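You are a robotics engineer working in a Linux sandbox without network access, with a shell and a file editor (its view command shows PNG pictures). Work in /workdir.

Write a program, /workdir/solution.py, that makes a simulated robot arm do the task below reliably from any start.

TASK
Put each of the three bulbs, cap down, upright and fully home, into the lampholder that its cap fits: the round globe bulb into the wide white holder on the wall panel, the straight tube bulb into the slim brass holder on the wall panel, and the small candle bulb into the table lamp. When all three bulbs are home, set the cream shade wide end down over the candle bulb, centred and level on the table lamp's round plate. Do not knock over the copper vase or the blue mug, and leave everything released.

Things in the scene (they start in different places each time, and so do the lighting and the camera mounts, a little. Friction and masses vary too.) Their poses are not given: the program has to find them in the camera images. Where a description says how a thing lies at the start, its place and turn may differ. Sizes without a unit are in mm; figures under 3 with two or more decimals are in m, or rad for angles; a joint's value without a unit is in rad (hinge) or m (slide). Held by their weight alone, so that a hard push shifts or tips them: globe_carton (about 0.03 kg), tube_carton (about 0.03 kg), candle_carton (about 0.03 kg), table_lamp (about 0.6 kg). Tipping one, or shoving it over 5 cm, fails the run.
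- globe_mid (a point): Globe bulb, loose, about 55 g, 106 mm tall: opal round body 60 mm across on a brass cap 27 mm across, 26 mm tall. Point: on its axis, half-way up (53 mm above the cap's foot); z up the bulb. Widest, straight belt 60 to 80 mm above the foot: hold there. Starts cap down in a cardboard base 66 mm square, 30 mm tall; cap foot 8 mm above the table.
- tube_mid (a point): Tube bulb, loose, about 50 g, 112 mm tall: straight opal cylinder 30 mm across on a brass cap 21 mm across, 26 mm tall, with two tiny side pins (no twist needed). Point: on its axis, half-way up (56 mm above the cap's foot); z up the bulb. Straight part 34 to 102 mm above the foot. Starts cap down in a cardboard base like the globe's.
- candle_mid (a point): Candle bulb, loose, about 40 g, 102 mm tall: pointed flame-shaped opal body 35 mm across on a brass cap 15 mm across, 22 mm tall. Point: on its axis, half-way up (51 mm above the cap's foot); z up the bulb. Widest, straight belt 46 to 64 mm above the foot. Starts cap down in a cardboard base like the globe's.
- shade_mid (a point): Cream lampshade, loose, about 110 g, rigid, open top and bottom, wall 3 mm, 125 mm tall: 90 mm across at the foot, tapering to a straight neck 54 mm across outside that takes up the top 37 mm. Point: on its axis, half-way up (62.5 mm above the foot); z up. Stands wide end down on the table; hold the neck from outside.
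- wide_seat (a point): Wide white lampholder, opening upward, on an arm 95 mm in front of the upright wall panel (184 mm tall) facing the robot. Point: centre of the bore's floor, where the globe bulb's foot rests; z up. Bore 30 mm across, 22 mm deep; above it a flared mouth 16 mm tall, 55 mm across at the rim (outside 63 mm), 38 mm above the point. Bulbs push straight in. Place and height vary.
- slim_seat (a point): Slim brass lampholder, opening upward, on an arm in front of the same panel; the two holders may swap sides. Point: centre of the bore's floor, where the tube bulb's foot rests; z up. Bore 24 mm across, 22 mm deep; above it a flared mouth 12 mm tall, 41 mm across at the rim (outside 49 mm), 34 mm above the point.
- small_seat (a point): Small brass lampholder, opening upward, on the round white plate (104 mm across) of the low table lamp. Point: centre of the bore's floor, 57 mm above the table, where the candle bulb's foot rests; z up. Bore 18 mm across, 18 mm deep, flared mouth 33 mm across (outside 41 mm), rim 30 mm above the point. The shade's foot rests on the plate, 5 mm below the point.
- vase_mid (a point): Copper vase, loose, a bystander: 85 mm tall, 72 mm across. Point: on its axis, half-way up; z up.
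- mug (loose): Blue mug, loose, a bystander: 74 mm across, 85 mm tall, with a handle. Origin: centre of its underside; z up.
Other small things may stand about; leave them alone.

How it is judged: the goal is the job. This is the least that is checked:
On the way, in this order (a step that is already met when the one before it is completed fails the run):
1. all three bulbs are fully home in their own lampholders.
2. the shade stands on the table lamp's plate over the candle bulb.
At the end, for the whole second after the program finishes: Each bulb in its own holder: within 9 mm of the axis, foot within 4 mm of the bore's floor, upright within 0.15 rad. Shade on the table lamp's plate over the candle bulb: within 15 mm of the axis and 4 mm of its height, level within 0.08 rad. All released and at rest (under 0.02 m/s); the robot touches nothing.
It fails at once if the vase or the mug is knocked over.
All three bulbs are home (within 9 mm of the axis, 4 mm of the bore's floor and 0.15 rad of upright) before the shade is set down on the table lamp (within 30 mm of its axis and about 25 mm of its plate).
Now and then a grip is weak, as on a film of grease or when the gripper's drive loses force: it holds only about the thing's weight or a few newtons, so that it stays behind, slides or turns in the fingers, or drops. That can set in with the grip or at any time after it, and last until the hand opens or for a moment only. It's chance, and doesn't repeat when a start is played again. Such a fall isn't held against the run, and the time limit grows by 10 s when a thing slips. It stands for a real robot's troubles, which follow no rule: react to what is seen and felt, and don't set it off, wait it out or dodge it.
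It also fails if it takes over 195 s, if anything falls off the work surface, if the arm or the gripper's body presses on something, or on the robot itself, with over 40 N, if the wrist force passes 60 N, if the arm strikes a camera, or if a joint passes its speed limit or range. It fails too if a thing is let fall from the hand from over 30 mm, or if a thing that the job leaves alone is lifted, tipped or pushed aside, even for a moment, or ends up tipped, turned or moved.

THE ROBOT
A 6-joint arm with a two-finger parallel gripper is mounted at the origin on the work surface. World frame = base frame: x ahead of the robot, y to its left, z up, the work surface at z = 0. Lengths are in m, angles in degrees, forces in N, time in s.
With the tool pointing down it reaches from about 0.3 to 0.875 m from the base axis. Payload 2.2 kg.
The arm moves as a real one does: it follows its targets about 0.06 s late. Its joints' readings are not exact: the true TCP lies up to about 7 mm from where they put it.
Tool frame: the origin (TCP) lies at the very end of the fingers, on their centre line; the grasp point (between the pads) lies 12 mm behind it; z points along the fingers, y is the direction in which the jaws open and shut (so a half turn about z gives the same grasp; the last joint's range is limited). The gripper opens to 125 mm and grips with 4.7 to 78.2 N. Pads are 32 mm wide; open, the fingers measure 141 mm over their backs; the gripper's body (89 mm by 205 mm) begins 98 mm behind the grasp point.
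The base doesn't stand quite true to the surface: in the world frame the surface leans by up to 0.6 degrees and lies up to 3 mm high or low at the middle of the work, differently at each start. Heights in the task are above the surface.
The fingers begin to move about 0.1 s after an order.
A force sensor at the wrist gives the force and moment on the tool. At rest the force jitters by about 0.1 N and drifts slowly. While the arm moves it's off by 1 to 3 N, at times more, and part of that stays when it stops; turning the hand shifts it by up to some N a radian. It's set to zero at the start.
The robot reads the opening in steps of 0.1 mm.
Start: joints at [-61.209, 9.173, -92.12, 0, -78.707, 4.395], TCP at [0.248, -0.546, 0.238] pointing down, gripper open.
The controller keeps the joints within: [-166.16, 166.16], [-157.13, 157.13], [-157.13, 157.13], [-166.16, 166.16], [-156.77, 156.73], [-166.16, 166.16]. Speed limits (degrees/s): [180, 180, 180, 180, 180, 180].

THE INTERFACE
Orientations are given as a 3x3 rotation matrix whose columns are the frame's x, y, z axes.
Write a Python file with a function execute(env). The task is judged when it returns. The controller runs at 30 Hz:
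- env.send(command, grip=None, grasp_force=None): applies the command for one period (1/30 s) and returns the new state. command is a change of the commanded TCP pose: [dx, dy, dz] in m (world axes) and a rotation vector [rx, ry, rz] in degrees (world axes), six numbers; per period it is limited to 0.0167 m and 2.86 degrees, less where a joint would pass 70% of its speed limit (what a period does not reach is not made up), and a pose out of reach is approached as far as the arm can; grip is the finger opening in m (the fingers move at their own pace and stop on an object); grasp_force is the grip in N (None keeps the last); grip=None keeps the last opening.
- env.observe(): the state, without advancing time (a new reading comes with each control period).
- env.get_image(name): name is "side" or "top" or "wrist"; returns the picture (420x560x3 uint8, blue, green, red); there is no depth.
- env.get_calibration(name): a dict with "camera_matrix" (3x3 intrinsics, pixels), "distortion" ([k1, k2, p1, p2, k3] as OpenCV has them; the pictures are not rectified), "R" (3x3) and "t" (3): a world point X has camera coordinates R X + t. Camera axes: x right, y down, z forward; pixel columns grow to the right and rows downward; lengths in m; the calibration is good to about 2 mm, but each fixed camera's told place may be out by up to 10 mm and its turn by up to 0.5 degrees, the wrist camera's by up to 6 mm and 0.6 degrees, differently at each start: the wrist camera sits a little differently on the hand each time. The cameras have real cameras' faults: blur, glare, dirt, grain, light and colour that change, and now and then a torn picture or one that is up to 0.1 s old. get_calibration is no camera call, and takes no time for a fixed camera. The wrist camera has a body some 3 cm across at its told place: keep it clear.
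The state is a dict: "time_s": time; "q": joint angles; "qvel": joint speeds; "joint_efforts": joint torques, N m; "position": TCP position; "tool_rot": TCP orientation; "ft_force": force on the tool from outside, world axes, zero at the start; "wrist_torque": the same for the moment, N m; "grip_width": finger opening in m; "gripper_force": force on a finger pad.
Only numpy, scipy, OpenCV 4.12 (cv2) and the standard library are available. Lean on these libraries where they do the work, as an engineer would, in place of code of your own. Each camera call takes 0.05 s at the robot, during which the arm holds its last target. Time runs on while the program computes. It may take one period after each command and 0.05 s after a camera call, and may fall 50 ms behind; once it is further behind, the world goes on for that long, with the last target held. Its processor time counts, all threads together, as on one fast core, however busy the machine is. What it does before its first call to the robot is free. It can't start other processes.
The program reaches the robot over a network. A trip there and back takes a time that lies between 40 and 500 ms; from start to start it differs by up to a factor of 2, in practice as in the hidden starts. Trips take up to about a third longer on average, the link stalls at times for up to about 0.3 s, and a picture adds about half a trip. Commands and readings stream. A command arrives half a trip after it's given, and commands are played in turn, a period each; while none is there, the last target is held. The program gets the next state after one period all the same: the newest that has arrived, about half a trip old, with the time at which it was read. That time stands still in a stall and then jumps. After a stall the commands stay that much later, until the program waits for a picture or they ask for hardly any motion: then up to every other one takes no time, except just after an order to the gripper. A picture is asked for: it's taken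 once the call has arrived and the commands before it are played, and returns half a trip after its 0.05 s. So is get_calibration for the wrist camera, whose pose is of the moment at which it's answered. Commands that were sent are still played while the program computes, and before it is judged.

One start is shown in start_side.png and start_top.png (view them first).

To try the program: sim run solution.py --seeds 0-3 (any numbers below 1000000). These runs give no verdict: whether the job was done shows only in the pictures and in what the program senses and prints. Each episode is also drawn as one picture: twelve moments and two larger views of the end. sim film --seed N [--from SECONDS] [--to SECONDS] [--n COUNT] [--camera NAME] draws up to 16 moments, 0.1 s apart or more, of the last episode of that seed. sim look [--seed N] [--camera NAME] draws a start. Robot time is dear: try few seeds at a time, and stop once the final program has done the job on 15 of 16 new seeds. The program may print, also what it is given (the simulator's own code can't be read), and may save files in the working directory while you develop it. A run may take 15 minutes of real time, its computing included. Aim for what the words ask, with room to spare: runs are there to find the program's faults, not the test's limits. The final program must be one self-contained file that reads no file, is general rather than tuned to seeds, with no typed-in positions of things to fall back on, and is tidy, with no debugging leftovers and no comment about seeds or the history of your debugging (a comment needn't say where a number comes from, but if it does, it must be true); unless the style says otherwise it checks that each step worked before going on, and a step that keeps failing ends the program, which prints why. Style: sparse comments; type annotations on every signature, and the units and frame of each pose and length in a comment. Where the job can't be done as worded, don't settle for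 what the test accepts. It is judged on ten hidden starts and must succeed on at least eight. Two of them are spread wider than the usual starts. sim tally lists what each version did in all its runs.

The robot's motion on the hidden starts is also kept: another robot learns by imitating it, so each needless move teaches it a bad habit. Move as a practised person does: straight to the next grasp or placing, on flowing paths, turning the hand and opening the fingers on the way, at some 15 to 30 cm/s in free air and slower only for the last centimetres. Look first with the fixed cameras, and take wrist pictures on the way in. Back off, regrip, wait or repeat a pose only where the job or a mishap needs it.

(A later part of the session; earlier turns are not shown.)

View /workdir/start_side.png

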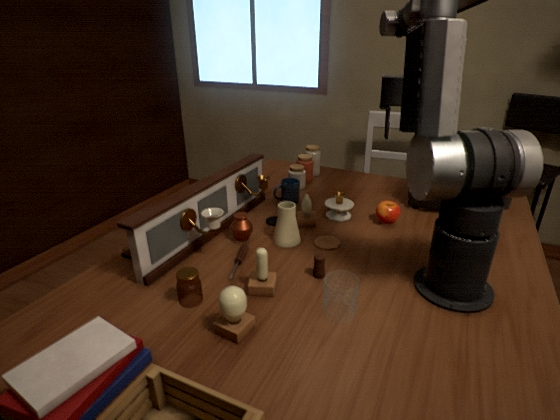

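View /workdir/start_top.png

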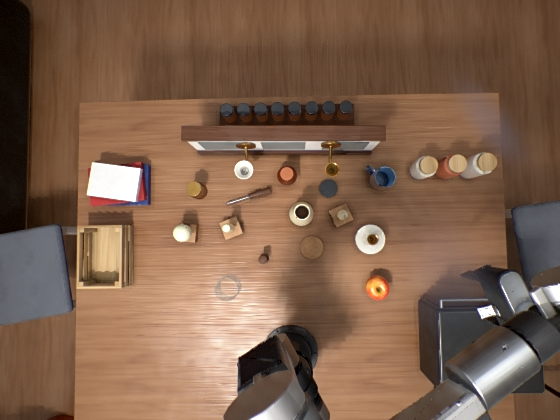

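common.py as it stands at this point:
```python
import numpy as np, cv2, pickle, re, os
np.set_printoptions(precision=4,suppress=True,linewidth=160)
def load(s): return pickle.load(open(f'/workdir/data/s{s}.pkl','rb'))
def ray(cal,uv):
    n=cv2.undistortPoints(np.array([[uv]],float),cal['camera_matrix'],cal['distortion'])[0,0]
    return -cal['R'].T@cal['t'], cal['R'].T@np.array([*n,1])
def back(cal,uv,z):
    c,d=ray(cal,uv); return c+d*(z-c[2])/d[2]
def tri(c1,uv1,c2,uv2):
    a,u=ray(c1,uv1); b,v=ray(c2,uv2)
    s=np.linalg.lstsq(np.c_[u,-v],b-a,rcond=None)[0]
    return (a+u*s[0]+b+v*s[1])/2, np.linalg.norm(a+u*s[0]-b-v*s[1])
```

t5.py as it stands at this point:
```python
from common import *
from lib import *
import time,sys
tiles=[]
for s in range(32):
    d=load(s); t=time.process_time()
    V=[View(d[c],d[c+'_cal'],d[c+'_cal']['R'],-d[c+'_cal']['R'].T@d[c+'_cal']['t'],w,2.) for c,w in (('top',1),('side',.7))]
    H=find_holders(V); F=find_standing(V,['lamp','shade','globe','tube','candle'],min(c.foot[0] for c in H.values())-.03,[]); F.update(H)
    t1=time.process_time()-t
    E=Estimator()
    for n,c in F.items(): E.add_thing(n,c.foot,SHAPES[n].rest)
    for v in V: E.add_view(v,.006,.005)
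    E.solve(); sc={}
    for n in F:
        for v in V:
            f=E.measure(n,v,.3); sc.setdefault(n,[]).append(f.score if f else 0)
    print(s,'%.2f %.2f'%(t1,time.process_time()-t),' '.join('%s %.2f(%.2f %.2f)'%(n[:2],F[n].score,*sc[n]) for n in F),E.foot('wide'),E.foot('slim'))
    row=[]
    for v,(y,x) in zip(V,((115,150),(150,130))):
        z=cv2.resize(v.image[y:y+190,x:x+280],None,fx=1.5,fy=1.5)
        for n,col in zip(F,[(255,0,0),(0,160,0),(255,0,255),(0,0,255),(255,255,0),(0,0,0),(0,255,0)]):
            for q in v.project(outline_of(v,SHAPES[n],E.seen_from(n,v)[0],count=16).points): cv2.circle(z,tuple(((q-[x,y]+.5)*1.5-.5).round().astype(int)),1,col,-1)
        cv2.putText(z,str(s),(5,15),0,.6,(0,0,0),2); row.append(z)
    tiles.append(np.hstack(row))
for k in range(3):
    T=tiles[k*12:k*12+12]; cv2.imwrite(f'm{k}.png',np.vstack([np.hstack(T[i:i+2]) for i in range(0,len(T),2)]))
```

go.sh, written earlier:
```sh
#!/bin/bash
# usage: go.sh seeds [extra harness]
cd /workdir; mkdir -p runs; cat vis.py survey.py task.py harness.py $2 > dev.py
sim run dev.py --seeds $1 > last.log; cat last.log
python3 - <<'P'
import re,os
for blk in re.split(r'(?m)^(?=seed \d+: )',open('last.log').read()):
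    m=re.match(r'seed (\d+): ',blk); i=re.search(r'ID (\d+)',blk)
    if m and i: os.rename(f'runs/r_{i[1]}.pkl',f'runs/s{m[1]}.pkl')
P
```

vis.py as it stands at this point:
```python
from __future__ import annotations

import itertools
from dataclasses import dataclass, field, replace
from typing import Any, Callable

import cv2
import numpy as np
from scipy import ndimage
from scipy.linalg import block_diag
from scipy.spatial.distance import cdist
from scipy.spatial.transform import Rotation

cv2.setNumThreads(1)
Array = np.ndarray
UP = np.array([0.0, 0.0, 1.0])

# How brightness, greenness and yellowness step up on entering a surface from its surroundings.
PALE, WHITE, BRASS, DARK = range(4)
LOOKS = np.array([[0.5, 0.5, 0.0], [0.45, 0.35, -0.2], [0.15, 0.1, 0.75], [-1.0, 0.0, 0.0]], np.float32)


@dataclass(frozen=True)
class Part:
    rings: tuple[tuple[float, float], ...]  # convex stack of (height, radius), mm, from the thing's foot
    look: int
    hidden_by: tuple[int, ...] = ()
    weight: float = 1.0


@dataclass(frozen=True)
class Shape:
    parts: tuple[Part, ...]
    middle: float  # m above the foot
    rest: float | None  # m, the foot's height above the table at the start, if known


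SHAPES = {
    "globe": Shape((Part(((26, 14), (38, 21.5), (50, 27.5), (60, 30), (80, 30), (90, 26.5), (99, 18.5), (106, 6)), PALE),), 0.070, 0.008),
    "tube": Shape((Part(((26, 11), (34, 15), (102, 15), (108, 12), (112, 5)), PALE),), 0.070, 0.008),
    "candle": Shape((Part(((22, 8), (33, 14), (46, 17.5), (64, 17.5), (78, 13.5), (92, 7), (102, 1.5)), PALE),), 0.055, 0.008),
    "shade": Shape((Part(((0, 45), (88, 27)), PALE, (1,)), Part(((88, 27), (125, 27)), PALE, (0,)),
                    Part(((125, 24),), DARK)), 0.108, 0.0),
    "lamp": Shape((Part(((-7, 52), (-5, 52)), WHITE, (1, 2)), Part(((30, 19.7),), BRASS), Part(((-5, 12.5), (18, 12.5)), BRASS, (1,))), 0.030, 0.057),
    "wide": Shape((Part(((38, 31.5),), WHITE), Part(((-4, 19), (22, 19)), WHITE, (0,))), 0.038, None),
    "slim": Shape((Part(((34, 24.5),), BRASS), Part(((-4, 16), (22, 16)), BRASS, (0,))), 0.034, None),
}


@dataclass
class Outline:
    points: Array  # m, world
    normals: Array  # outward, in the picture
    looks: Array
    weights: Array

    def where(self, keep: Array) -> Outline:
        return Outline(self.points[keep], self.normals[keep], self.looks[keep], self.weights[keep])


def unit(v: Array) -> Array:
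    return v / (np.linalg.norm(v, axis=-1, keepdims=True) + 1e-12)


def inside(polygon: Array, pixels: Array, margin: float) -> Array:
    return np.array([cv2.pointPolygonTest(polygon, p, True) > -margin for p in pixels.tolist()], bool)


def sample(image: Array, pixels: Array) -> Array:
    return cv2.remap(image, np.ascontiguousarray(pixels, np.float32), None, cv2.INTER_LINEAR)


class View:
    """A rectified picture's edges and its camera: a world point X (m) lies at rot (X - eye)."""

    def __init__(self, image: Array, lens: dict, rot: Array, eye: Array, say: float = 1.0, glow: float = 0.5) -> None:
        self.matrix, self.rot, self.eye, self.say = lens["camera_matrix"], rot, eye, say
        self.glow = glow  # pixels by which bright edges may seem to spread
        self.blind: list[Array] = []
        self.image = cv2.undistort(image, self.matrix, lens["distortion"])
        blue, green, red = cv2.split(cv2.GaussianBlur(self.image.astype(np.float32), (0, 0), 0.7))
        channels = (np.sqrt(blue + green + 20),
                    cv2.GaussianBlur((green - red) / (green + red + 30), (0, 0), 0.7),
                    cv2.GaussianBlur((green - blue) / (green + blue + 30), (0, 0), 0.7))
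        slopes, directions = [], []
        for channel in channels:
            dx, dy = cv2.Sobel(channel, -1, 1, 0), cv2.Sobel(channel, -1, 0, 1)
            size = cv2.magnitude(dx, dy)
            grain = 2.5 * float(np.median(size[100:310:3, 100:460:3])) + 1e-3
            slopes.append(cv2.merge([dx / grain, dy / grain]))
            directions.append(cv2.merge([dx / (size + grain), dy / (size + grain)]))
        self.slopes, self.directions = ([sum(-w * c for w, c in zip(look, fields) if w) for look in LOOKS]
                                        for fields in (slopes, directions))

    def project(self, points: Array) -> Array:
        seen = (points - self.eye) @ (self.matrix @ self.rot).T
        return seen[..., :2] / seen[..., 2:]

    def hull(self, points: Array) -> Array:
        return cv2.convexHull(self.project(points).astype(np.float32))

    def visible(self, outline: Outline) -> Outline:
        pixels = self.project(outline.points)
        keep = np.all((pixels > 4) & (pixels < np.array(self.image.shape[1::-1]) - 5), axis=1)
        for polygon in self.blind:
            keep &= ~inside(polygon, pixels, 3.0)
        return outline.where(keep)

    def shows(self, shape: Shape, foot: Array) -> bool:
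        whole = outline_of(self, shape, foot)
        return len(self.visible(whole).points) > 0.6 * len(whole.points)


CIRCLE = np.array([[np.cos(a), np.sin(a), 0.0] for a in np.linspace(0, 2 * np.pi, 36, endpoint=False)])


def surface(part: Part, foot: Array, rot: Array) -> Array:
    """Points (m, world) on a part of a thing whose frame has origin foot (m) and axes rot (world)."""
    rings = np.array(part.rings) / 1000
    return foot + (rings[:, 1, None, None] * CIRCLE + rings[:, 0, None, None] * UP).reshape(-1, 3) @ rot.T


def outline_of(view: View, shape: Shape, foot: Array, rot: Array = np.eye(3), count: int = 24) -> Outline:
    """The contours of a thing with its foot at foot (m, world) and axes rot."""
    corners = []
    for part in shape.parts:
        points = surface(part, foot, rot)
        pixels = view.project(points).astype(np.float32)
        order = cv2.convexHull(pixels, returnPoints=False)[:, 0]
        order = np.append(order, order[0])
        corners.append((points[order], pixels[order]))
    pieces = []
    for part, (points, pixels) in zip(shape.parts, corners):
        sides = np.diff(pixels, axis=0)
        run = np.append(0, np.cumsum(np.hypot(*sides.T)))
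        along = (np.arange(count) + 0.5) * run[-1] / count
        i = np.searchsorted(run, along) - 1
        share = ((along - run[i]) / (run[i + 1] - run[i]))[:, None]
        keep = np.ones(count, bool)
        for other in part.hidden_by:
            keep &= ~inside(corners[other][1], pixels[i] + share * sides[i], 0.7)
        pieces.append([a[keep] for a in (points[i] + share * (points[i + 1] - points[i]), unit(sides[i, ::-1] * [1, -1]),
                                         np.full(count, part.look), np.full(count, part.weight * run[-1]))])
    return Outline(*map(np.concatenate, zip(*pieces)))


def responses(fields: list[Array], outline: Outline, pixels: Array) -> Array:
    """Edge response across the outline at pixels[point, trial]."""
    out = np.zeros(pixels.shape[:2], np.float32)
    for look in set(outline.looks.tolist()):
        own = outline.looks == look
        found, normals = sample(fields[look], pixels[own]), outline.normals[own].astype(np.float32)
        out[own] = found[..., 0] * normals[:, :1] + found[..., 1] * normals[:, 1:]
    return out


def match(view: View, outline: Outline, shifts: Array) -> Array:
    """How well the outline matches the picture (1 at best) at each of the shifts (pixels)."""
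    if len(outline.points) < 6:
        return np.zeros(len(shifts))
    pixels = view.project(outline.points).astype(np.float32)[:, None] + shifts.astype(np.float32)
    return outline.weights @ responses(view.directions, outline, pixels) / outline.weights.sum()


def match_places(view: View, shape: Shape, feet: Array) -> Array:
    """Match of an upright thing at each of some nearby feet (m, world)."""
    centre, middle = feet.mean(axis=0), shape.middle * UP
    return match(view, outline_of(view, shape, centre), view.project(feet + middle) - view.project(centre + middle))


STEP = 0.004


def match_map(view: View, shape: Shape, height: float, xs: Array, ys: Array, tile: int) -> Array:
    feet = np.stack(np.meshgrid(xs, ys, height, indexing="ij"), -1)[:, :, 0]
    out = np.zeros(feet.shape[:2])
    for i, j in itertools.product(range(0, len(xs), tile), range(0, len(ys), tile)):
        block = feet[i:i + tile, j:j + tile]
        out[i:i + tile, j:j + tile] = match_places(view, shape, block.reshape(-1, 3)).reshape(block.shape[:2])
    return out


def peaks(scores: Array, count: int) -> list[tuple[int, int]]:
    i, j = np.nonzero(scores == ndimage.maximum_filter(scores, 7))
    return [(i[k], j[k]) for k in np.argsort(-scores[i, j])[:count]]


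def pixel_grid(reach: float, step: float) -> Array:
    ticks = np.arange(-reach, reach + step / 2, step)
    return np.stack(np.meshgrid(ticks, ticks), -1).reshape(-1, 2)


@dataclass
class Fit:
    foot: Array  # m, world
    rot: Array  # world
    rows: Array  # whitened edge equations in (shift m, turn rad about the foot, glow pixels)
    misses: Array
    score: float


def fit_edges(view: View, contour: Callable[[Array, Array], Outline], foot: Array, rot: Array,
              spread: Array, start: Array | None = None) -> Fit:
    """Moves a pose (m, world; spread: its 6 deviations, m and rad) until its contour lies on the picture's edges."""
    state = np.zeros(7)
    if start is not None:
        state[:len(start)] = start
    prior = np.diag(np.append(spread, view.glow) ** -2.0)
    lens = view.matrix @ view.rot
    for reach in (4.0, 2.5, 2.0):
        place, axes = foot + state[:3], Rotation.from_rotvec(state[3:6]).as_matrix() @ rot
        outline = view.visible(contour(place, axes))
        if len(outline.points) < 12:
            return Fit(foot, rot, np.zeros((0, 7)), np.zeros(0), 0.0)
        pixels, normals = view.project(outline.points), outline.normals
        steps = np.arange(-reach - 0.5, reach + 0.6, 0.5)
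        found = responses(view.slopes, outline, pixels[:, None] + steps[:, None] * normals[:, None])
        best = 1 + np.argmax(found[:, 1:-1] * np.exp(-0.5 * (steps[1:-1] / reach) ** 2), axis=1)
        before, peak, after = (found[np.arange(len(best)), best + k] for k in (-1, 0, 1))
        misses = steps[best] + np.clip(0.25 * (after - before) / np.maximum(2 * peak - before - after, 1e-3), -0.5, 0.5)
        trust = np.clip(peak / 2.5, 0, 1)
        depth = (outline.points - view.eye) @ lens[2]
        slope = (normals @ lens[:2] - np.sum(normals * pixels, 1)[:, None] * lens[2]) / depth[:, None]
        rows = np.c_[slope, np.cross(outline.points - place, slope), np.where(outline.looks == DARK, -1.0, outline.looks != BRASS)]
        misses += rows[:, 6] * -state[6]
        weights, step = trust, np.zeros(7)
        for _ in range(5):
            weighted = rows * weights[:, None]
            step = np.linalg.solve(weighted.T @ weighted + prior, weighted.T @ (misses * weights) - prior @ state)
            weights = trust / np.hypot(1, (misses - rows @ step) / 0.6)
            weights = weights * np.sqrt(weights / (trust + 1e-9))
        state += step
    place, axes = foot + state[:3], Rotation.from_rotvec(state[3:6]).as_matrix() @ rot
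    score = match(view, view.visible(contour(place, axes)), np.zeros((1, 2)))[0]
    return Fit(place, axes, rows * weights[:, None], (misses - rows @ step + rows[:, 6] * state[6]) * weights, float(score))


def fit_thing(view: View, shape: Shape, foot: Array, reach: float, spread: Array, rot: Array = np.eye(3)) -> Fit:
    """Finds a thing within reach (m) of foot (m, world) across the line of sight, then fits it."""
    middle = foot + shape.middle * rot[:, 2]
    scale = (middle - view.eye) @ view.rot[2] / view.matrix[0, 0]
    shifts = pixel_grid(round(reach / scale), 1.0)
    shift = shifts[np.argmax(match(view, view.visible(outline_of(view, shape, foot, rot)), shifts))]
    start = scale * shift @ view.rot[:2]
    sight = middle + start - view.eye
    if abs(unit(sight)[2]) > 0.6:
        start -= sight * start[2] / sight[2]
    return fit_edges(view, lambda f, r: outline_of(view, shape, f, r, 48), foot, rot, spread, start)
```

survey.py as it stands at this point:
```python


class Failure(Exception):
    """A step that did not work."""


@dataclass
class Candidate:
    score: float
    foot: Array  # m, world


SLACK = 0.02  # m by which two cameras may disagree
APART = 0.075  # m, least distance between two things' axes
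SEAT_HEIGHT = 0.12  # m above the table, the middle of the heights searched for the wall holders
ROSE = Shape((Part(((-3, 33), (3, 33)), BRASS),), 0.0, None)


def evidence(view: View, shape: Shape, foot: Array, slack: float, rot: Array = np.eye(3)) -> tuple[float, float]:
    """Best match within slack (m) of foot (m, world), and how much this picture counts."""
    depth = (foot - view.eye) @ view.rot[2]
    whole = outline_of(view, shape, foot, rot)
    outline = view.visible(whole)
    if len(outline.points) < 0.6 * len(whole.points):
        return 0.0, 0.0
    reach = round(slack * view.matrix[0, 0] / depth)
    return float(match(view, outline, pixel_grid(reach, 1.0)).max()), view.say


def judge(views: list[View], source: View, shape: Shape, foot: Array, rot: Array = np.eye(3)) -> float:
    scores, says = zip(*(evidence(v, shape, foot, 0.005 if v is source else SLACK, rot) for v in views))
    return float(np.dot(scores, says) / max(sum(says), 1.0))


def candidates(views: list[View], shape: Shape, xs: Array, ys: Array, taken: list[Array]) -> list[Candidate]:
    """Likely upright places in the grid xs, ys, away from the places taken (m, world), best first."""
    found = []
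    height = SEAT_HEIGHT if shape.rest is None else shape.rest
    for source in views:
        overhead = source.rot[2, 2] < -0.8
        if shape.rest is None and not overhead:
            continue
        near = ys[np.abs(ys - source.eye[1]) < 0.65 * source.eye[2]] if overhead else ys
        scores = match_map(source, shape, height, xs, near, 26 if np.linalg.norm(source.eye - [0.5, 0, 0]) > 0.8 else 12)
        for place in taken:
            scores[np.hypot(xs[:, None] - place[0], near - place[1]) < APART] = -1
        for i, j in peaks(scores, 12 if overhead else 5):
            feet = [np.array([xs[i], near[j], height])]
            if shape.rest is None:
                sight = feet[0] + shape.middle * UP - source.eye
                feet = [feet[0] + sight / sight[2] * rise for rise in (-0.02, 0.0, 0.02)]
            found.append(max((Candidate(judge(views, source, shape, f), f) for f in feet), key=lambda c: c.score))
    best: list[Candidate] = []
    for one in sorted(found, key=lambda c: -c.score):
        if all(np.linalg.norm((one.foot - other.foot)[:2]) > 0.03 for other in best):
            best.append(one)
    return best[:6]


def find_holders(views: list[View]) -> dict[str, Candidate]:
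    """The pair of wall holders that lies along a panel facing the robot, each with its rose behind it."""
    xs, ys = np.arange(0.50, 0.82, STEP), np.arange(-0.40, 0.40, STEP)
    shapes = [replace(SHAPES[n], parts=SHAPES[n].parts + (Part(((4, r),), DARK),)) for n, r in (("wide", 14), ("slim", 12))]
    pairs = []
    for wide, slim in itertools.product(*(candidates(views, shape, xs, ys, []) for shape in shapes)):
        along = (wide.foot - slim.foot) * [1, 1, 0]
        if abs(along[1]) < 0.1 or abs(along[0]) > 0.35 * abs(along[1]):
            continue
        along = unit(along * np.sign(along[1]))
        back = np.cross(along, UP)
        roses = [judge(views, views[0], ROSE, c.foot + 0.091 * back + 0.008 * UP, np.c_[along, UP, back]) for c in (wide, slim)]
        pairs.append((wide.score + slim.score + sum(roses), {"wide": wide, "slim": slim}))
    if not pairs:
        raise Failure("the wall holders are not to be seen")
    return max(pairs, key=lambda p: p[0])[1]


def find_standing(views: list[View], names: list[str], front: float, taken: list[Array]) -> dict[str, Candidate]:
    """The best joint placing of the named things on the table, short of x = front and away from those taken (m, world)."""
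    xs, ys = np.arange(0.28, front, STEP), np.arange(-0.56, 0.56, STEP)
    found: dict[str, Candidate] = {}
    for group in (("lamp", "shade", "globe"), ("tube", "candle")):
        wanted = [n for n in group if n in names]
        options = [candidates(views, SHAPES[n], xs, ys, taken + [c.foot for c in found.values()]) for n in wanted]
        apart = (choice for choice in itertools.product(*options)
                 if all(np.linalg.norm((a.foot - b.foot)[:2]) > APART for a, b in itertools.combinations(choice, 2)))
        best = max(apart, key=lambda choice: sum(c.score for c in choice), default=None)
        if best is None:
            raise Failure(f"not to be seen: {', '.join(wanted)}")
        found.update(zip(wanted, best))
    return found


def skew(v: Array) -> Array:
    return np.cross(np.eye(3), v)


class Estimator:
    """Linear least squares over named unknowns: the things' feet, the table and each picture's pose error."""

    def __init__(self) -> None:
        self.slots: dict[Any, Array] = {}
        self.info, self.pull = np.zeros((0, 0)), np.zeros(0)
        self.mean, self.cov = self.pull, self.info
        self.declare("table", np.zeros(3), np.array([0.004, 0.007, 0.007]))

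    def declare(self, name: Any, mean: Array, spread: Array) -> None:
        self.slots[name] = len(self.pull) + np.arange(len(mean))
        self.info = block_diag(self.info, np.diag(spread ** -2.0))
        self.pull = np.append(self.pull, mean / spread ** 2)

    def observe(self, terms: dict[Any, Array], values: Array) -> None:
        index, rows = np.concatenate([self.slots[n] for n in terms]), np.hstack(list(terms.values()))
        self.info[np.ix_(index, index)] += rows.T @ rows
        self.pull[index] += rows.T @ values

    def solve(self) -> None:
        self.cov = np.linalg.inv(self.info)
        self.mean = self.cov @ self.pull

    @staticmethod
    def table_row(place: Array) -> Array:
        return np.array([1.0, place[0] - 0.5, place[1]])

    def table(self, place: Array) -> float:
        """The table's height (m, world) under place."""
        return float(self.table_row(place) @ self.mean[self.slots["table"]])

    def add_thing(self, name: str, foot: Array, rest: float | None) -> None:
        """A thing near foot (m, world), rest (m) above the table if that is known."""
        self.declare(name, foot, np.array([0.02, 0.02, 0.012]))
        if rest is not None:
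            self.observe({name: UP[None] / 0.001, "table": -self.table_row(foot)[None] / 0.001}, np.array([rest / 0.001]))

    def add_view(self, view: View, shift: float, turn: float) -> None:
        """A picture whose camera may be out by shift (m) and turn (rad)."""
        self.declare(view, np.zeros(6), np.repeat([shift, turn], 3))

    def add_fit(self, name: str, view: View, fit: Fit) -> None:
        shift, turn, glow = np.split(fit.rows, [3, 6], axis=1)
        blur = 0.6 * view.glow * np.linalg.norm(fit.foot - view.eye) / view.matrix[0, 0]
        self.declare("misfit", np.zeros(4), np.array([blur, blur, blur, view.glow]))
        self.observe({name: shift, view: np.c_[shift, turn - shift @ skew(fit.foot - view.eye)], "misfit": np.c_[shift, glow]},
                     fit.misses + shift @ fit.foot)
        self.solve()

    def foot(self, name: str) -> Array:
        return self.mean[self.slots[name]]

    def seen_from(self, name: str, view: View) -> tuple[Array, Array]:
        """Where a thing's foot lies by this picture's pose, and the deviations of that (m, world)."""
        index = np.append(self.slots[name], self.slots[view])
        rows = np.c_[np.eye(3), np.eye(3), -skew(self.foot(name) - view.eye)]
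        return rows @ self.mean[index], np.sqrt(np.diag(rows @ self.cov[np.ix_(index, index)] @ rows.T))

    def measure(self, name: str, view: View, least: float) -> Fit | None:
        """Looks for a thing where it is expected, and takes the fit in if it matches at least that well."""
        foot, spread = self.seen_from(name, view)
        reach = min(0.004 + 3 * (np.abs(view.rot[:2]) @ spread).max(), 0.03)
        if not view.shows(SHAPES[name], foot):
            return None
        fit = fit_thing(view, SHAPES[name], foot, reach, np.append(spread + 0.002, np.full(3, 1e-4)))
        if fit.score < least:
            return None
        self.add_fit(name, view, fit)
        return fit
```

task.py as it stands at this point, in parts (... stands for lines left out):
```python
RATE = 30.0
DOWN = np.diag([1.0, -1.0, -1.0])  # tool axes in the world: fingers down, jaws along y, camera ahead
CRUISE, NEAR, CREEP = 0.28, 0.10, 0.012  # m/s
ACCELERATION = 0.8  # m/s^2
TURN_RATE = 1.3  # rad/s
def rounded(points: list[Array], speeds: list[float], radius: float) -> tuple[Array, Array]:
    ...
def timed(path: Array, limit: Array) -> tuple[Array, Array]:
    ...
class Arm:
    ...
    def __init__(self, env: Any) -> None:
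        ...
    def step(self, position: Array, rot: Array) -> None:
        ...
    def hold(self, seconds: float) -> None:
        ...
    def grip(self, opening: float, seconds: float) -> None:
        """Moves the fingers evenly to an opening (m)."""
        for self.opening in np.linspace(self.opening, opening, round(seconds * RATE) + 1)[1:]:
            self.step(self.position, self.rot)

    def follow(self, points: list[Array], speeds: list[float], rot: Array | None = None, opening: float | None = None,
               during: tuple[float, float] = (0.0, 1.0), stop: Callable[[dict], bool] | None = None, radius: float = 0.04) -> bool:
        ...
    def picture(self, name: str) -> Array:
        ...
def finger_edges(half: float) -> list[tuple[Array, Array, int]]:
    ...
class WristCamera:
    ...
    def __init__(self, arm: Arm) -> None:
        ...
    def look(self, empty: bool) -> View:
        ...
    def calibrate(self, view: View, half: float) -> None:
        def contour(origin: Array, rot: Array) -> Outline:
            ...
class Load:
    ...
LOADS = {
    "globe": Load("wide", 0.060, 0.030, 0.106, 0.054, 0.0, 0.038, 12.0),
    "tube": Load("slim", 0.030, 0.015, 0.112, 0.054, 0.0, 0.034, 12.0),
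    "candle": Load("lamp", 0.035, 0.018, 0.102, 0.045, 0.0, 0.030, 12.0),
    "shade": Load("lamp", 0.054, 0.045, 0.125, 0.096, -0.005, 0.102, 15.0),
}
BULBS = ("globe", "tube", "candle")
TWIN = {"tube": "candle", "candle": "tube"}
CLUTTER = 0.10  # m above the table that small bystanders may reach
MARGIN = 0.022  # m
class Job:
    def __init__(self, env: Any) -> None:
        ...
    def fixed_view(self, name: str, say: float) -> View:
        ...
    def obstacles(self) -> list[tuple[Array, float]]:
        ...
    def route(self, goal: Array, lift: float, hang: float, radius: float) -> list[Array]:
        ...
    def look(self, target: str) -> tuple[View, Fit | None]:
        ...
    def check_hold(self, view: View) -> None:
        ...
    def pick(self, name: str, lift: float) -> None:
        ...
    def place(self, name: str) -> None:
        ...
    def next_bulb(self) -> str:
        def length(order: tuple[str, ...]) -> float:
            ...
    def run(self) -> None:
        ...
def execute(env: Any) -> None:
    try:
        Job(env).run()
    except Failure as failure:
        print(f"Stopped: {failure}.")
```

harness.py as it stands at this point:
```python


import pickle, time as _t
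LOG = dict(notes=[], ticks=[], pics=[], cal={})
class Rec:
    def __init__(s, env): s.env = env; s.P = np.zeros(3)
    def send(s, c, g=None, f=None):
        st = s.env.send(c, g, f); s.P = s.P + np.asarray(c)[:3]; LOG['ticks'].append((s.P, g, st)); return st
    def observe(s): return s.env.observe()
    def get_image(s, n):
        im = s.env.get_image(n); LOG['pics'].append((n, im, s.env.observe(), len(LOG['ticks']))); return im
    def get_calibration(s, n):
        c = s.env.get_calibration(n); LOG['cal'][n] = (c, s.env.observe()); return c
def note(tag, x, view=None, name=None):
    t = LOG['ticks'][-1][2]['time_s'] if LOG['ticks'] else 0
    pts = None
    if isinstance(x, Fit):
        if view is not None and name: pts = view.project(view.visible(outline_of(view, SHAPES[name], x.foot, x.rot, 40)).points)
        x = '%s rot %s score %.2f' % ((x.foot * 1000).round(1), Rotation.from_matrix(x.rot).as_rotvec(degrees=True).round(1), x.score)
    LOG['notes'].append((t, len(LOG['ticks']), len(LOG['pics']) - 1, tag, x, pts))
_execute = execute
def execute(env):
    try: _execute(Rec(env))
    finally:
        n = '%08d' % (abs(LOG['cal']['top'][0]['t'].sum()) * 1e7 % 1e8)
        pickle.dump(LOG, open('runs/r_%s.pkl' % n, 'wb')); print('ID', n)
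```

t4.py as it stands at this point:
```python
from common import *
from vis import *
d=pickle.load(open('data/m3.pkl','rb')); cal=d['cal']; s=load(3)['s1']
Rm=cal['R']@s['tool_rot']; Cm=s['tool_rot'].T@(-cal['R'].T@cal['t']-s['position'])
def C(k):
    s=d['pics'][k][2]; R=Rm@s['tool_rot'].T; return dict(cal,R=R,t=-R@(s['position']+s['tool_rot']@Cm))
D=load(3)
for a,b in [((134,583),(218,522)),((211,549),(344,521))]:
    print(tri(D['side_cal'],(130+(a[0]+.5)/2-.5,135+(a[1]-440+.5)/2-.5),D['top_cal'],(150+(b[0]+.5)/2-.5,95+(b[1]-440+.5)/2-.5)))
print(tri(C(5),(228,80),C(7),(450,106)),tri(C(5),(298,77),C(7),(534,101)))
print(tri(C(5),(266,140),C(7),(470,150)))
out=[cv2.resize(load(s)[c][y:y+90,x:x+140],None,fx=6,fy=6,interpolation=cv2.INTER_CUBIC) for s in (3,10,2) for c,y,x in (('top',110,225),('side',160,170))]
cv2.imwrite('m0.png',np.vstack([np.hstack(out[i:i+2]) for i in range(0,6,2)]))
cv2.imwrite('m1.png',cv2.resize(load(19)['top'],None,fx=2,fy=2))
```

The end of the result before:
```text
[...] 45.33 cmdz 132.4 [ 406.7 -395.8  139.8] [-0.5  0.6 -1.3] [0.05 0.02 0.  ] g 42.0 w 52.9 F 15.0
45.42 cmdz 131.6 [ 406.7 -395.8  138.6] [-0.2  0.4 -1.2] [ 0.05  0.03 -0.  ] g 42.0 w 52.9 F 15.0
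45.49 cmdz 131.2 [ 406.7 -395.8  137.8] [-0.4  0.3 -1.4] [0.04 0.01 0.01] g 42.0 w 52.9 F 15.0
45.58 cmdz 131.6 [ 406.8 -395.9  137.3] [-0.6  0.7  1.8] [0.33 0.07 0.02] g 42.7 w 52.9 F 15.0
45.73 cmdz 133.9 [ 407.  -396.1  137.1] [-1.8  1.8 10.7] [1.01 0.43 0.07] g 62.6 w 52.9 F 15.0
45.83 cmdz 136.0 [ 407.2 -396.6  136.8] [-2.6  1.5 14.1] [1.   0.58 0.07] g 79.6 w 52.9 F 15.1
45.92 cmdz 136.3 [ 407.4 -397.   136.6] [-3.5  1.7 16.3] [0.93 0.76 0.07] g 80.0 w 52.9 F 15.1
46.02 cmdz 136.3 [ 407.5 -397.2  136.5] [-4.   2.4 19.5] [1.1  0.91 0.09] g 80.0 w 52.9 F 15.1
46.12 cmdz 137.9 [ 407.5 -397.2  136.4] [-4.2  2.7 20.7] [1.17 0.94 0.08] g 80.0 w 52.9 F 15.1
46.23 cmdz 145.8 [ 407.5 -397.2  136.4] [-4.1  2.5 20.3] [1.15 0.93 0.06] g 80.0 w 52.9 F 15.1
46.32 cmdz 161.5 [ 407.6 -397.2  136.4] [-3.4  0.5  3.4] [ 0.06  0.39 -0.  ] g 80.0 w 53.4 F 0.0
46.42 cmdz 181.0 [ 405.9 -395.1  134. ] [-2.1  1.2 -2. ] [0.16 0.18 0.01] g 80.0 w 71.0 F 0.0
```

```bash
cd /workdir; cat > t6.py <<'E'
from common import *
from scipy.spatial.transform import Rotation as Ro
from scipy.optimize import least_squares
import itertools
S=[x[2] for s in (0,1,3) for x in pickle.load(open(f'runs/s{s}.pkl','rb'))['ticks'][::7]]
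q=np.radians([s['q'] for s in S]); P=np.array([s['position'] for s in S]); R=Ro.from_matrix([s['tool_rot'] for s in S])
print(np.degrees(q).min(0),np.degrees(q).max(0))
E=lambda a,x:Ro.from_euler(a,x)
for s4,s6,o in itertools.product((1,-1),(1,-1),(0,np.pi)):
    Rf=E('z',q[:,0])*E('y',q[:,1]-q[:,2]); Rt=Rf*E('z',s4*q[:,3])*E('y',-q[:,4])*E('z',s6*q[:,5]+o)
    e=np.degrees((Rt.inv()*R).magnitude()); print(s4,s6,o,e.mean(),e.max())
Rf=E('z',q[:,0])*E('y',q[:,1]-q[:,2])
def f(p): return (E('z',q[:,0]).apply([p[0],p[1],p[2]])+(E('z',q[:,0])*E('y',q[:,1])).apply([p[3],0,p[4]])+Rf.apply([p[5],0,p[6]])+R.apply([0,0,p[7]])-P).ravel()
r=least_squares(f,[0,0,.3,0,.4,0,.4,.3]); print(r.x,r.fun.std())
E
python3 t6.py
```

```text
[ -61.2133  -15.065  -125.9334   -0.1627  -83.682   -39.7119] [ 49.2591  23.9173 -78.7682   0.5392 -57.3456  49.2202]
1 1 0 180.0 180.0
1 1 3.141592653589793 1.3685141493930994e-14 4.977402712744905e-14
1 -1 0 139.112825650283 179.76283706873392
1 -1 3.141592653589793 40.88717434971698 98.44031668069516
-1 1 0 179.97142658769596 179.99999635465235
-1 1 3.141592653589793 0.09128630716849782 1.0783958961570688
-1 -1 0 139.11662219197785 179.7869424904335
-1 -1 3.141592653589793 40.883781633740185 98.43672176666479
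[ 0.     -0.0459  0.3388 -0.      0.4041  0.      0.5443  0.3927] 4.857406458890526e-05
```

```bash
cd /workdir; ls . runs; cat > solution.py <<'E'
"""Fits three bulbs into their lampholders and sets the shade on the table lamp.

Every thing is a body of revolution and is found by fitting its outline to the edges in a picture: roughly with the
fixed cameras, then finely with the wrist camera on the way in. Seating is felt with the wrist's force sensor.
A thing's pose is its foot (the centre of its lower end, or a holder's seat) and its axes, with z up the thing.
"""
from __future__ import annotations

import copy
import itertools
from dataclasses import dataclass, replace
from typing import Any, Callable

import cv2
import numpy as np
from scipy import ndimage
from scipy.linalg import block_diag
from scipy.spatial.distance import cdist
from scipy.spatial.transform import Rotation

cv2.setNumThreads(1)
Array = np.ndarray
UP = np.array([0.0, 0.0, 1.0])
UPRIGHT = np.eye(3)


class Failure(Exception):
    """A step that cannot be made to work."""


def unit(v: Array) -> Array:
    return v / (np.linalg.norm(v, axis=-1, keepdims=True) + 1e-12)


def turned(vector: Array) -> Array:
    """The rotation matrix of a rotation vector (rad)."""
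    return cv2.Rodrigues(np.asarray(vector, float))[0]


def leaning(azimuth: float, lean: float) -> Array:
    """Axes (world) whose z leans from the vertical by lean towards azimuth (rad)."""
    return turned(azimuth * UP) @ turned([0.0, lean, 0.0])


def lean_of(rot: Array) -> float:
    """The angle (rad) between the z of axes rot (world) and the vertical."""
    return float(np.arccos(np.clip(rot[2, 2], -1, 1)))


def spacing(a: Array, b: Array) -> float:
    """The horizontal distance (m) between two points (m, world)."""
    return float(np.linalg.norm((a - b)[:2]))


# ---------------------------------------------------------------- the things

PALE, WHITE, BRASS, DARK, SHADED = range(5)
# Per look: its colour channel, then the weights of that channel, of a brighter inside and of a darker inside.
LOOKS = ((0, 0.5, 0.5, 0.15), (1, 0.55, 0.45, 0.1), (2, 0.72, 0.28, 0.15), (0, 0.0, -1.0, 1.0), (0, 0.5, 0.5, 0.5))


@dataclass(frozen=True)
class Part:
    rings: tuple[tuple[float, float], ...]  # a convex stack of (height, radius): mm, the thing's frame
    look: int
    hidden_by: tuple[int, ...] = ()


@dataclass(frozen=True)
class Shape:
    parts: tuple[Part, ...]
    middle: float  # m above the foot
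    rest: float | None = None  # m from the table up to the foot at the start, if known


SHAPES = {
    "lamp": Shape((Part(((-7, 52), (-5, 52)), WHITE, (1, 2)), Part(((30, 19.7),), BRASS),
                   Part(((-5, 12.5), (18, 12.5)), BRASS, (1,))), 0.030, 0.057),
    "shade": Shape((Part(((0, 45), (88, 27)), PALE, (1,)), Part(((88, 27), (125, 27)), PALE, (0,)),
                    Part(((125, 24),), DARK)), 0.108, 0.0),
    "globe": Shape((Part(((26, 14), (38, 21.5), (50, 27.5), (60, 30), (80, 30), (90, 26.5), (99, 18.5), (106, 6)),
                         PALE),), 0.070, 0.008),
    "tube": Shape((Part(((26, 11), (34, 15), (102, 15), (108, 12), (112, 5)), PALE),), 0.070, 0.008),
    "candle": Shape((Part(((22, 8), (33, 14), (46, 17.5), (64, 17.5), (78, 13.5), (92, 7), (102, 1.5)),
                          PALE),), 0.055, 0.008),
    "wide": Shape((Part(((38, 31.5),), WHITE), Part(((-4, 19), (22, 19)), WHITE, (0,))), 0.038),
    "slim": Shape((Part(((34, 24.5),), BRASS), Part(((-4, 16), (22, 16)), BRASS, (0,))), 0.034),
}
BORES = {"wide": Part(((4, 14),), DARK), "slim": Part(((4, 12),), DARK)}
CAPS = {"globe": Part(((0, 13.5), (26, 13.5)), BRASS, (0,)), "tube": Part(((0, 10.5), (26, 10.5)), BRASS, (0,)),
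        "candle": Part(((0, 7.5), (22, 7.5)), BRASS, (0,))}
ROSE = Shape((Part(((-3, 33), (3, 33)), BRASS),), 0.0)  # the disc that joins a holder's arm to the panel


@dataclass(frozen=True)
class Load:
    """A thing to be moved. Lengths in m; heights along its axis from its foot."""
    holder: str
    width: float  # between the pads
    radius: float
    height: float
    grasp: float  # height of the grasp point
    seat: float  # of the foot above the holder's seat, when home
    mouth: float  # of what the foot must clear above that seat
    lying: tuple[tuple[float, float], ...]  # ways to lie on its side: (lean in rad, foot's height above the table)


LOADS = {
    "globe": Load("wide", 0.060, 0.030, 0.106, 0.066, 0.0, 0.038, ((1.30, 0.013), (1.57, 0.030))),
    "tube": Load("slim", 0.030, 0.015, 0.112, 0.066, 0.0, 0.034, ((1.57, 0.015),)),
    "candle": Load("lamp", 0.035, 0.018, 0.102, 0.057, 0.0, 0.030, ((1.35, 0.007), (1.57, 0.0175))),
    "shade": Load("lamp", 0.054, 0.045, 0.125, 0.108, -0.005, 0.102, ((1.71, 0.0445),)),
}
BULBS = ("globe", "tube", "candle")
TWIN = {"tube": "candle", "candle": "tube"}


def loose_shape(name: str) -> Shape:
    """A load's shape when it is out of its carton or on its side."""
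    shape = SHAPES[name]
    return replace(shape, parts=shape.parts + (CAPS[name],) if name in CAPS else shape.parts[:2])


# ---------------------------------------------------------------- outlines in pictures

@dataclass
class Outline:
    points: Array  # m, the view's frame
    normals: Array  # outward, in the picture
    looks: Array
    weights: Array


def inside(polygon: Array, pixels: Array, margin: float) -> Array:
    """Which pixels lie within margin (pixels) of a polygon."""
    return np.array([cv2.pointPolygonTest(polygon, p, True) > -margin for p in pixels.tolist()], bool)


def edge_fields(image: Array) -> tuple[list[Array], list[Array]]:
    """Slopes, in units of the grain, and edge directions: of brightness along with each colour channel."""
    blue, green, red = cv2.split(cv2.GaussianBlur(image.astype(np.float32), (0, 0), 0.7))
    channels = (np.sqrt(blue + green + 20), cv2.GaussianBlur((green - red) / (green + red + 30), (0, 0), 0.7),
                cv2.GaussianBlur((green - blue) / (green + blue + 30), (0, 0), 0.7))
    rows, columns = red.shape
    middle = np.s_[rows // 4:rows * 3 // 4:3, columns // 6:columns * 5 // 6:3]
    lit = red[middle] < 250
    slopes, directions = [], []
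    for channel in channels:
        dx, dy = cv2.Sobel(channel, -1, 1, 0), cv2.Sobel(channel, -1, 0, 1)
        size = cv2.magnitude(dx, dy)
        grain = 2.5 * float(np.median(size[middle][lit] if lit.mean() > 0.7 else size[middle])) + 1e-3
        slopes.append((dx / grain, dy / grain))
        directions.append((dx / (size + grain), dy / (size + grain)))
    # Where the red channel is burnt out, pale things differ from wood only by being less yellow.
    burnt = np.clip(2.5 * cv2.blur((red > 248).astype(np.float32), (columns // 5,) * 2) - 1, 0, 1)
    fields = []
    for bright, greenness, yellowness in (slopes, directions):
        pale = [g - burnt * (g + y) for g, y in zip(greenness, yellowness)]
        white = [0.65 * p - 0.35 * y for p, y in zip(pale, yellowness)]
        fields.append([cv2.merge([*bright, *colour]) for colour in (pale, white, yellowness)])
    return fields[0], fields[1]


class View:
    """A rectified picture and its camera: a point X (m, world unless said otherwise) is seen at rot (X - eye).

    say is how much the picture counts, glow the pixels by which its edges may seem to spread."""

    def __init__(self, image: Array, matrix: Array, rot: Array, eye: Array, say: float, glow: float) -> None:
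        self.image, self.matrix, self.rot, self.eye, self.say, self.glow = image, matrix, rot, eye, say, glow
        self.slopes, self.directions = edge_fields(image)
        self.blind: list[Array] = []

    def moved(self, origin: Array, rot: Array) -> View:
        """The same picture in an outer frame, in which this view's frame has that origin (m) and those axes."""
        view = copy.copy(self)
        view.rot, view.eye = self.rot @ rot.T, origin + rot @ self.eye
        return view

    def halved(self) -> View:
        view = View(cv2.pyrDown(self.image), self.matrix * [[0.5], [0.5], [1]], self.rot, self.eye, self.say, self.glow)
        view.blind = [polygon / 2 for polygon in self.blind]
        return view

    def project(self, points: Array) -> Array:
        """The pixels of points (m, the view's frame)."""
        seen = (points - self.eye) @ (self.matrix @ self.rot).T
        return seen[..., :2] / seen[..., 2:]

    def scale(self, point: Array) -> float:
        """Metres per pixel at a point (m, the view's frame)."""
        return float((point - self.eye) @ self.rot[2] / self.matrix[0, 0])

    def hull(self, points: Array) -> Array:
        """The polygon in the picture round points (m, the view's frame)."""
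        return cv2.convexHull(self.project(points).astype(np.float32))

    def visible(self, outline: Outline) -> Outline:
        pixels = self.project(outline.points)
        keep = np.all((pixels > 4) & (pixels < np.array(self.image.shape[1::-1]) - 5), axis=1)
        for polygon in self.blind:
            keep &= ~inside(polygon, pixels, self.image.shape[1] / 200)
        return Outline(outline.points[keep], outline.normals[keep], outline.looks[keep], outline.weights[keep])

    def shows(self, shape: Shape, foot: Array, rot: Array = UPRIGHT) -> bool:
        """Whether most of a thing at that pose (m, world) is in sight."""
        if self.scale(foot) < 1e-4:
            return False
        whole = outline_of(self, shape, foot, rot)
        return len(self.visible(whole).points) > 0.6 * len(whole.points)


CIRCLE = np.array([[np.cos(a), np.sin(a), 0.0] for a in np.linspace(0, 2 * np.pi, 36, endpoint=False)])


def surface(part: Part, foot: Array, rot: Array) -> Array:
    """Points on a part of a thing at that pose (m, both in the same frame)."""
    rings = np.array(part.rings) / 1000
    return foot + (rings[:, 1, None, None] * CIRCLE + rings[:, 0, None, None] * UP).reshape(-1, 3) @ rot.T


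def silhouette(view: View, shape: Shape, foot: Array, rot: Array = UPRIGHT) -> Array:
    """The polygon in the picture round a thing at that pose (m, the view's frame)."""
    return view.hull(np.vstack([surface(part, foot, rot) for part in shape.parts]))


def outline_of(view: View, shape: Shape, foot: Array, rot: Array = UPRIGHT, count: int = 24) -> Outline:
    """The contours of a thing at that pose (m, the view's frame), at count points to a part."""
    corners = []
    for part in shape.parts:
        points = surface(part, foot, rot)
        pixels = view.project(points).astype(np.float32)
        order = cv2.convexHull(pixels, returnPoints=False)[:, 0]
        order = np.append(order, order[0])
        corners.append((points[order], pixels[order]))
    pieces = []
    for part, (points, pixels) in zip(shape.parts, corners):
        sides = np.diff(pixels, axis=0)
        run = np.append(0, np.cumsum(np.hypot(*sides.T)))
        along = (np.arange(count) + 0.5) * run[-1] / count
        i = np.searchsorted(run, along) - 1
        share = ((along - run[i]) / (run[i + 1] - run[i]))[:, None]
        keep = np.ones(count, bool)
        for other in part.hidden_by:
            keep &= ~inside(corners[other][1], pixels[i] + share * sides[i], 0.7)
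        piece = (points[i] + share * (points[i + 1] - points[i]), unit(sides[i, ::-1] * [1, -1]),
                 np.full(count, part.look), np.full(count, run[-1]))
        pieces.append([values[keep] for values in piece])
    return Outline(*map(np.concatenate, zip(*pieces)))


def responses(fields: list[Array], outline: Outline, pixels: Array) -> Array:
    """The edge response across the outline at pixels[point, trial]."""
    out = np.zeros(pixels.shape[:2], np.float32)
    for look in set(outline.looks.tolist()):
        channel, coloured, brighter, darker = LOOKS[look]
        own = outline.looks == look
        found = cv2.remap(fields[channel], np.ascontiguousarray(pixels[own], np.float32), None, cv2.INTER_LINEAR)
        nx, ny = -outline.normals[own].astype(np.float32).T[..., None]
        bright, colour = found[..., 0] * nx + found[..., 1] * ny, found[..., 2] * nx + found[..., 3] * ny
        out[own] = coloured * colour + np.maximum(brighter * bright, -darker * bright)
    return out


def match(view: View, outline: Outline, shifts: Array = np.zeros((1, 2))) -> Array:
    """How well the outline matches the picture (1 at best) at each of the shifts (pixels)."""
    if len(outline.points) < 6:
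        return np.zeros(len(shifts))
    pixels = view.project(outline.points).astype(np.float32)[:, None] + shifts.astype(np.float32)
    return outline.weights @ responses(view.directions, outline, pixels) / outline.weights.sum()


def pixel_grid(reach: int) -> Array:
    return np.mgrid[-reach:reach + 1, -reach:reach + 1].reshape(2, -1).T.astype(float)


@dataclass
class Fit:
    score: float
    foot: Array  # m, the view's frame
    rot: Array  # the view's frame
    rows: Array | None = None  # weighted edge equations in shift (m), turn about the foot (rad) and glow (pixels)
    misses: Array | None = None


def by_score(fit: Fit) -> float:
    return fit.score


def edge_equations(view: View, outline: Outline, pivot: Array, reach: float) -> tuple[Array, Array, Array]:
    """Per outline point: its equation in a motion about pivot (m, the view's frame), how far off its edge lies
    (pixels, at most reach) and how sure that is."""
    pixels, normals = view.project(outline.points), outline.normals
    steps = np.arange(-reach - 0.5, reach + 0.6, 0.5)
    found = responses(view.slopes, outline, pixels[:, None] + steps[:, None] * normals[:, None])
    best = 1 + np.argmax(found[:, 1:-1] * np.exp(-0.5 * (steps[1:-1] / reach) ** 2), axis=1)
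    before, peak, after = (found[np.arange(len(best)), best + k] for k in (-1, 0, 1))
    misses = steps[best] + np.clip(0.25 * (after - before) / np.maximum(2 * peak - before - after, 1e-3), -0.5, 0.5)
    lens = view.matrix @ view.rot
    slope = normals @ lens[:2] - np.sum(normals * pixels, 1)[:, None] * lens[2]
    slope /= ((outline.points - view.eye) @ lens[2])[:, None]
    glow = np.select([outline.looks == DARK, outline.looks == BRASS], [-1.0, -2.0], 1.0)
    return np.c_[slope, np.cross(outline.points - pivot, slope), glow], misses, np.clip(peak / 2.5, 0, 1)


def fit_edges(views: list[View], contour: Callable[[View, Array, Array], Outline], foot: Array, rot: Array,
              spread: Array, start: Array = np.zeros(3)) -> Fit:
    """Moves a pose (m, the views' frame) until its contour lies on the edges in the pictures.

    spread holds the pose's six deviations (m, rad); the search begins at foot + start (m)."""
    state = np.append(start, np.zeros(4))
    prior = np.diag(np.append(spread, views[0].glow) ** -2.0)
    for reach in (4.0, 2.5, 2.0):
        place, axes = foot + state[:3], turned(state[3:6]) @ rot
        outlines = [view.visible(contour(view, place, axes)) for view in views]
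        if min(len(outline.points) for outline in outlines) < 12:
            return Fit(0.0, foot, rot)
        equations = [edge_equations(view, outline, place, reach) for view, outline in zip(views, outlines)]
        rows, misses, trust = map(np.concatenate, zip(*equations))
        misses -= rows[:, 6] * state[6]
        weights = trust
        for _ in range(5):
            weighted = rows * weights[:, None]
            step = np.linalg.solve(weighted.T @ weighted + prior, weighted.T @ (misses * weights) - prior @ state)
            weights = trust * np.hypot(1, (misses - rows @ step) / 0.6) ** -1.5
        state += step
    place, axes = foot + state[:3], turned(state[3:6]) @ rot
    score = np.mean([match(view, view.visible(contour(view, place, axes))) for view in views])
    misses += rows[:, 6] * state[6] - rows @ step
    return Fit(float(score), place, axes, rows * weights[:, None], misses * weights)


def fit_thing(views: list[View], shape: Shape, foot: Array, rot: Array, reach: float, spread: Array) -> Fit:
    """Finds a thing within reach (m) of a pose (m, world) in the first picture, then fits it to them all.

    spread holds the pose's six deviations (m, rad)."""
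    def contour(view: View, place: Array, axes: Array) -> Outline:
        return outline_of(view, shape, place, axes, 48)

    first, middle = views[0], foot + shape.middle * rot[:, 2]
    scale = first.scale(middle)
    shifts = pixel_grid(min(round(reach / scale), 45))
    scores = match(first, first.visible(outline_of(first, shape, foot, rot)), shifts)
    start = scale * shifts[np.argmax(scores - 0.2 * np.sum((shifts * scale / reach) ** 2, 1))] @ first.rot[:2]
    sight = middle + start - first.eye
    if abs(unit(sight)[2]) > 0.6:
        start -= sight * start[2] / sight[2]
    return fit_edges(views, contour, foot, rot, spread, start)


# ---------------------------------------------------------------- searching the table

STEP = 0.004  # m, of the search grids
SEARCH_X, SEARCH_Y = np.arange(0.28, 0.82, STEP), np.arange(-0.56, 0.56, STEP)  # m, world
SEAT_HEIGHTS = np.array([0.10, 0.12, 0.14])  # m above the table, searched for the wall holders
SLACK = 0.02  # m by which two cameras may disagree
APART = 0.075  # m, least distance between the axes of two standing things


def match_map(view: View, shape: Shape, rot: Array, xs: Array, ys: Array, height: float) -> Array:
    """The match of a thing with axes rot and its middle at each point of the grid xs, ys, height (m, world)."""
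    middles = np.stack(np.meshgrid(xs, ys, height, indexing="ij"), -1)[:, :, 0]
    out = np.zeros(middles.shape[:2])
    tile = 26 if np.linalg.norm(view.eye - middles.mean(axis=(0, 1))) > 0.8 else 20
    for i, j in itertools.product(range(0, len(xs), tile), range(0, len(ys), tile)):
        block = middles[i:i + tile, j:j + tile]
        centre = block.mean(axis=(0, 1))
        pixel = view.project(centre)
        if np.all((pixel > 0) & (pixel < view.image.shape[1::-1])):
            outline = outline_of(view, shape, centre - shape.middle * rot[:, 2], rot)
            shifts = view.project(block.reshape(-1, 3)) - pixel
            out[i:i + tile, j:j + tile] = match(view, outline, shifts).reshape(block.shape[:2])
    return out


def peaks(scores: Array, count: int) -> list[tuple[int, int]]:
    i, j = np.nonzero((scores == ndimage.maximum_filter(scores, 7)) & (scores > 0))
    return [(i[k], j[k]) for k in np.argsort(-scores[i, j])[:count]]


def judge(views: list[View], source: View, shape: Shape, foot: Array, rot: Array = UPRIGHT) -> Fit:
    """The mean match, in the pictures that show it, of a pose (m, world) that was found in source."""
    total, say = 0.0, 0.0
    for view in views:
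        if view.shows(shape, foot, rot):
            shifts = pixel_grid(round((0.005 if view is source else SLACK) / view.scale(foot)))
            total += view.say * match(view, view.visible(outline_of(view, shape, foot, rot)), shifts).max()
            say += view.say
    return Fit(total / max(say, 1.0), foot, rot)


def candidates(views: list[View], shape: Shape, xs: Array, taken: list[Array]) -> list[Fit]:
    """Likely upright poses with x among xs, away from the places taken (m, world), best first."""
    found = []
    heights = SEAT_HEIGHTS if shape.rest is None else np.array([shape.rest])
    for source in views:
        overhead = source.rot[2, 2] < -0.8
        if shape.rest is None and not overhead:
            continue
        scores = match_map(source, shape, UPRIGHT, xs, SEARCH_Y, heights.mean() + shape.middle)
        for place in taken:
            scores[np.hypot(xs[:, None] - place[0], SEARCH_Y - place[1]) < APART] = -1
        for i, j in peaks(scores, 12 if overhead else 5):
            foot = np.array([xs[i], SEARCH_Y[j], heights.mean()])
            sight = foot + shape.middle * UP - source.eye
            feet = [foot + sight / sight[2] * (height - foot[2]) for height in heights]
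            found.append(max((judge(views, source, shape, f) for f in feet), key=by_score))
    best: list[Fit] = []
    for one in sorted(found, key=by_score, reverse=True):
        if all(spacing(one.foot, other.foot) > 0.03 for other in best):
            best.append(one)
    return best[:6]


def holder_candidates(views: list[View], name: str, taken: list[Array]) -> list[Fit]:
    """Likely poses of an empty wall holder, away from the places taken (m, world)."""
    shape = replace(SHAPES[name], parts=SHAPES[name].parts + (BORES[name],))
    return candidates(views, shape, SEARCH_X[SEARCH_X > 0.5], taken)


def find_holders(views: list[View]) -> dict[str, Fit]:
    """The pair of wall holders that lies along a panel facing the robot, each with its rose behind it."""
    best, pair = -np.inf, {}
    for wide, slim in itertools.product(*(holder_candidates(views, name, []) for name in BORES)):
        along = (wide.foot - slim.foot) * [1, 1, 0]
        if not 0.1 < abs(along[1]) < 0.5 or abs(along[0]) > 0.35 * abs(along[1]):
            continue
        along = unit(along * np.sign(along[1]))
        back = np.cross(along, UP)
        roses = [judge(views, views[0], ROSE, holder.foot + 0.091 * back + 0.008 * UP, np.c_[along, UP, back])
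                 for holder in (wide, slim)]
        score = sum(fit.score for fit in (wide, slim, *roses))
        if score > best:
            best, pair = score, {"wide": wide, "slim": slim}
    if not pair:
        raise Failure("the wall holders are not to be seen")
    return pair


def find_standing(views: list[View], names: list[str], front: float, taken: list[Array]) -> dict[str, Fit]:
    """The best joint poses of things on the table, short of x = front and away from the places taken (m, world)."""
    def worth(choice: tuple[Fit, ...]) -> float:
        crowded = sum(spacing(a.foot, b.foot) < APART for a, b in itertools.combinations(choice, 2))
        return sum(fit.score for fit in choice) - crowded

    found: dict[str, Fit] = {}
    for group in (("lamp", "shade", "globe"), ("tube", "candle")):
        wanted = [name for name in group if name in names]
        others = taken + [fit.foot for fit in found.values()]
        options = [candidates(views, SHAPES[name], SEARCH_X[SEARCH_X < front], others) for name in wanted]
        if not all(options):
            raise Failure(f"not to be seen: {', '.join(wanted)}")
        found.update(zip(wanted, max(itertools.product(*options), key=worth)))
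    return found


LOOSE_SPREAD = np.array([0.008, 0.008, 0.005, 0.15, 0.15, 0.15])  # m and rad, of a pose that was searched for


def find_leaning(view: View, name: str, foot: Array) -> Fit:
    """A load standing or leaning with its foot about at foot (m, world)."""
    shape, coarse = SHAPES[name], view.halved()
    if not view.shows(shape, foot):
        return Fit(0.0, foot, UPRIGHT)
    rots = [leaning(azimuth, lean) for lean in (0.25, 0.5, 0.75, 1.0) for azimuth in np.arange(0, 6.28, 0.15 / lean)]
    shifts = pixel_grid(round(0.012 / coarse.scale(foot)))
    scores = [match(coarse, coarse.visible(outline_of(coarse, shape, foot, rot)), shifts).max() for rot in rots]
    upright = fit_thing([view], shape, foot, UPRIGHT, 0.02, LOOSE_SPREAD * [1, 1, 1, 0.2, 0.2, 0.2])
    leant = max((fit_thing([view], shape, foot, rots[k], 0.02, LOOSE_SPREAD) for k in np.argsort(scores)[-4:]),
                key=by_score)
    return leant if leant.score > upright.score + 0.12 else upright


def find_fallen(view: View, name: str, table: float, others: list[Array]) -> Fit:
    """A load lying anywhere in sight on a table of that height (m, world), outside the others' silhouettes."""
    shape, coarse = loose_shape(name), view.halved()
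    lean, rest = LOADS[name].lying[0]
    poses = [(shape, leaning(azimuth, lean), rest) for azimuth in np.radians(np.arange(0, 360, 15))]
    poses += [(SHAPES[name], UPRIGHT, 0.0)] * (name == "shade")
    xs, found = np.arange(0.2, 0.82, STEP), []
    for form, rot, rest in poses:
        height = table + rest + form.middle * rot[2, 2]
        scores = match_map(coarse, form, rot, xs, SEARCH_Y, height)
        for i, j in peaks(scores, 6):
            middle = np.array([xs[i], SEARCH_Y[j], height])
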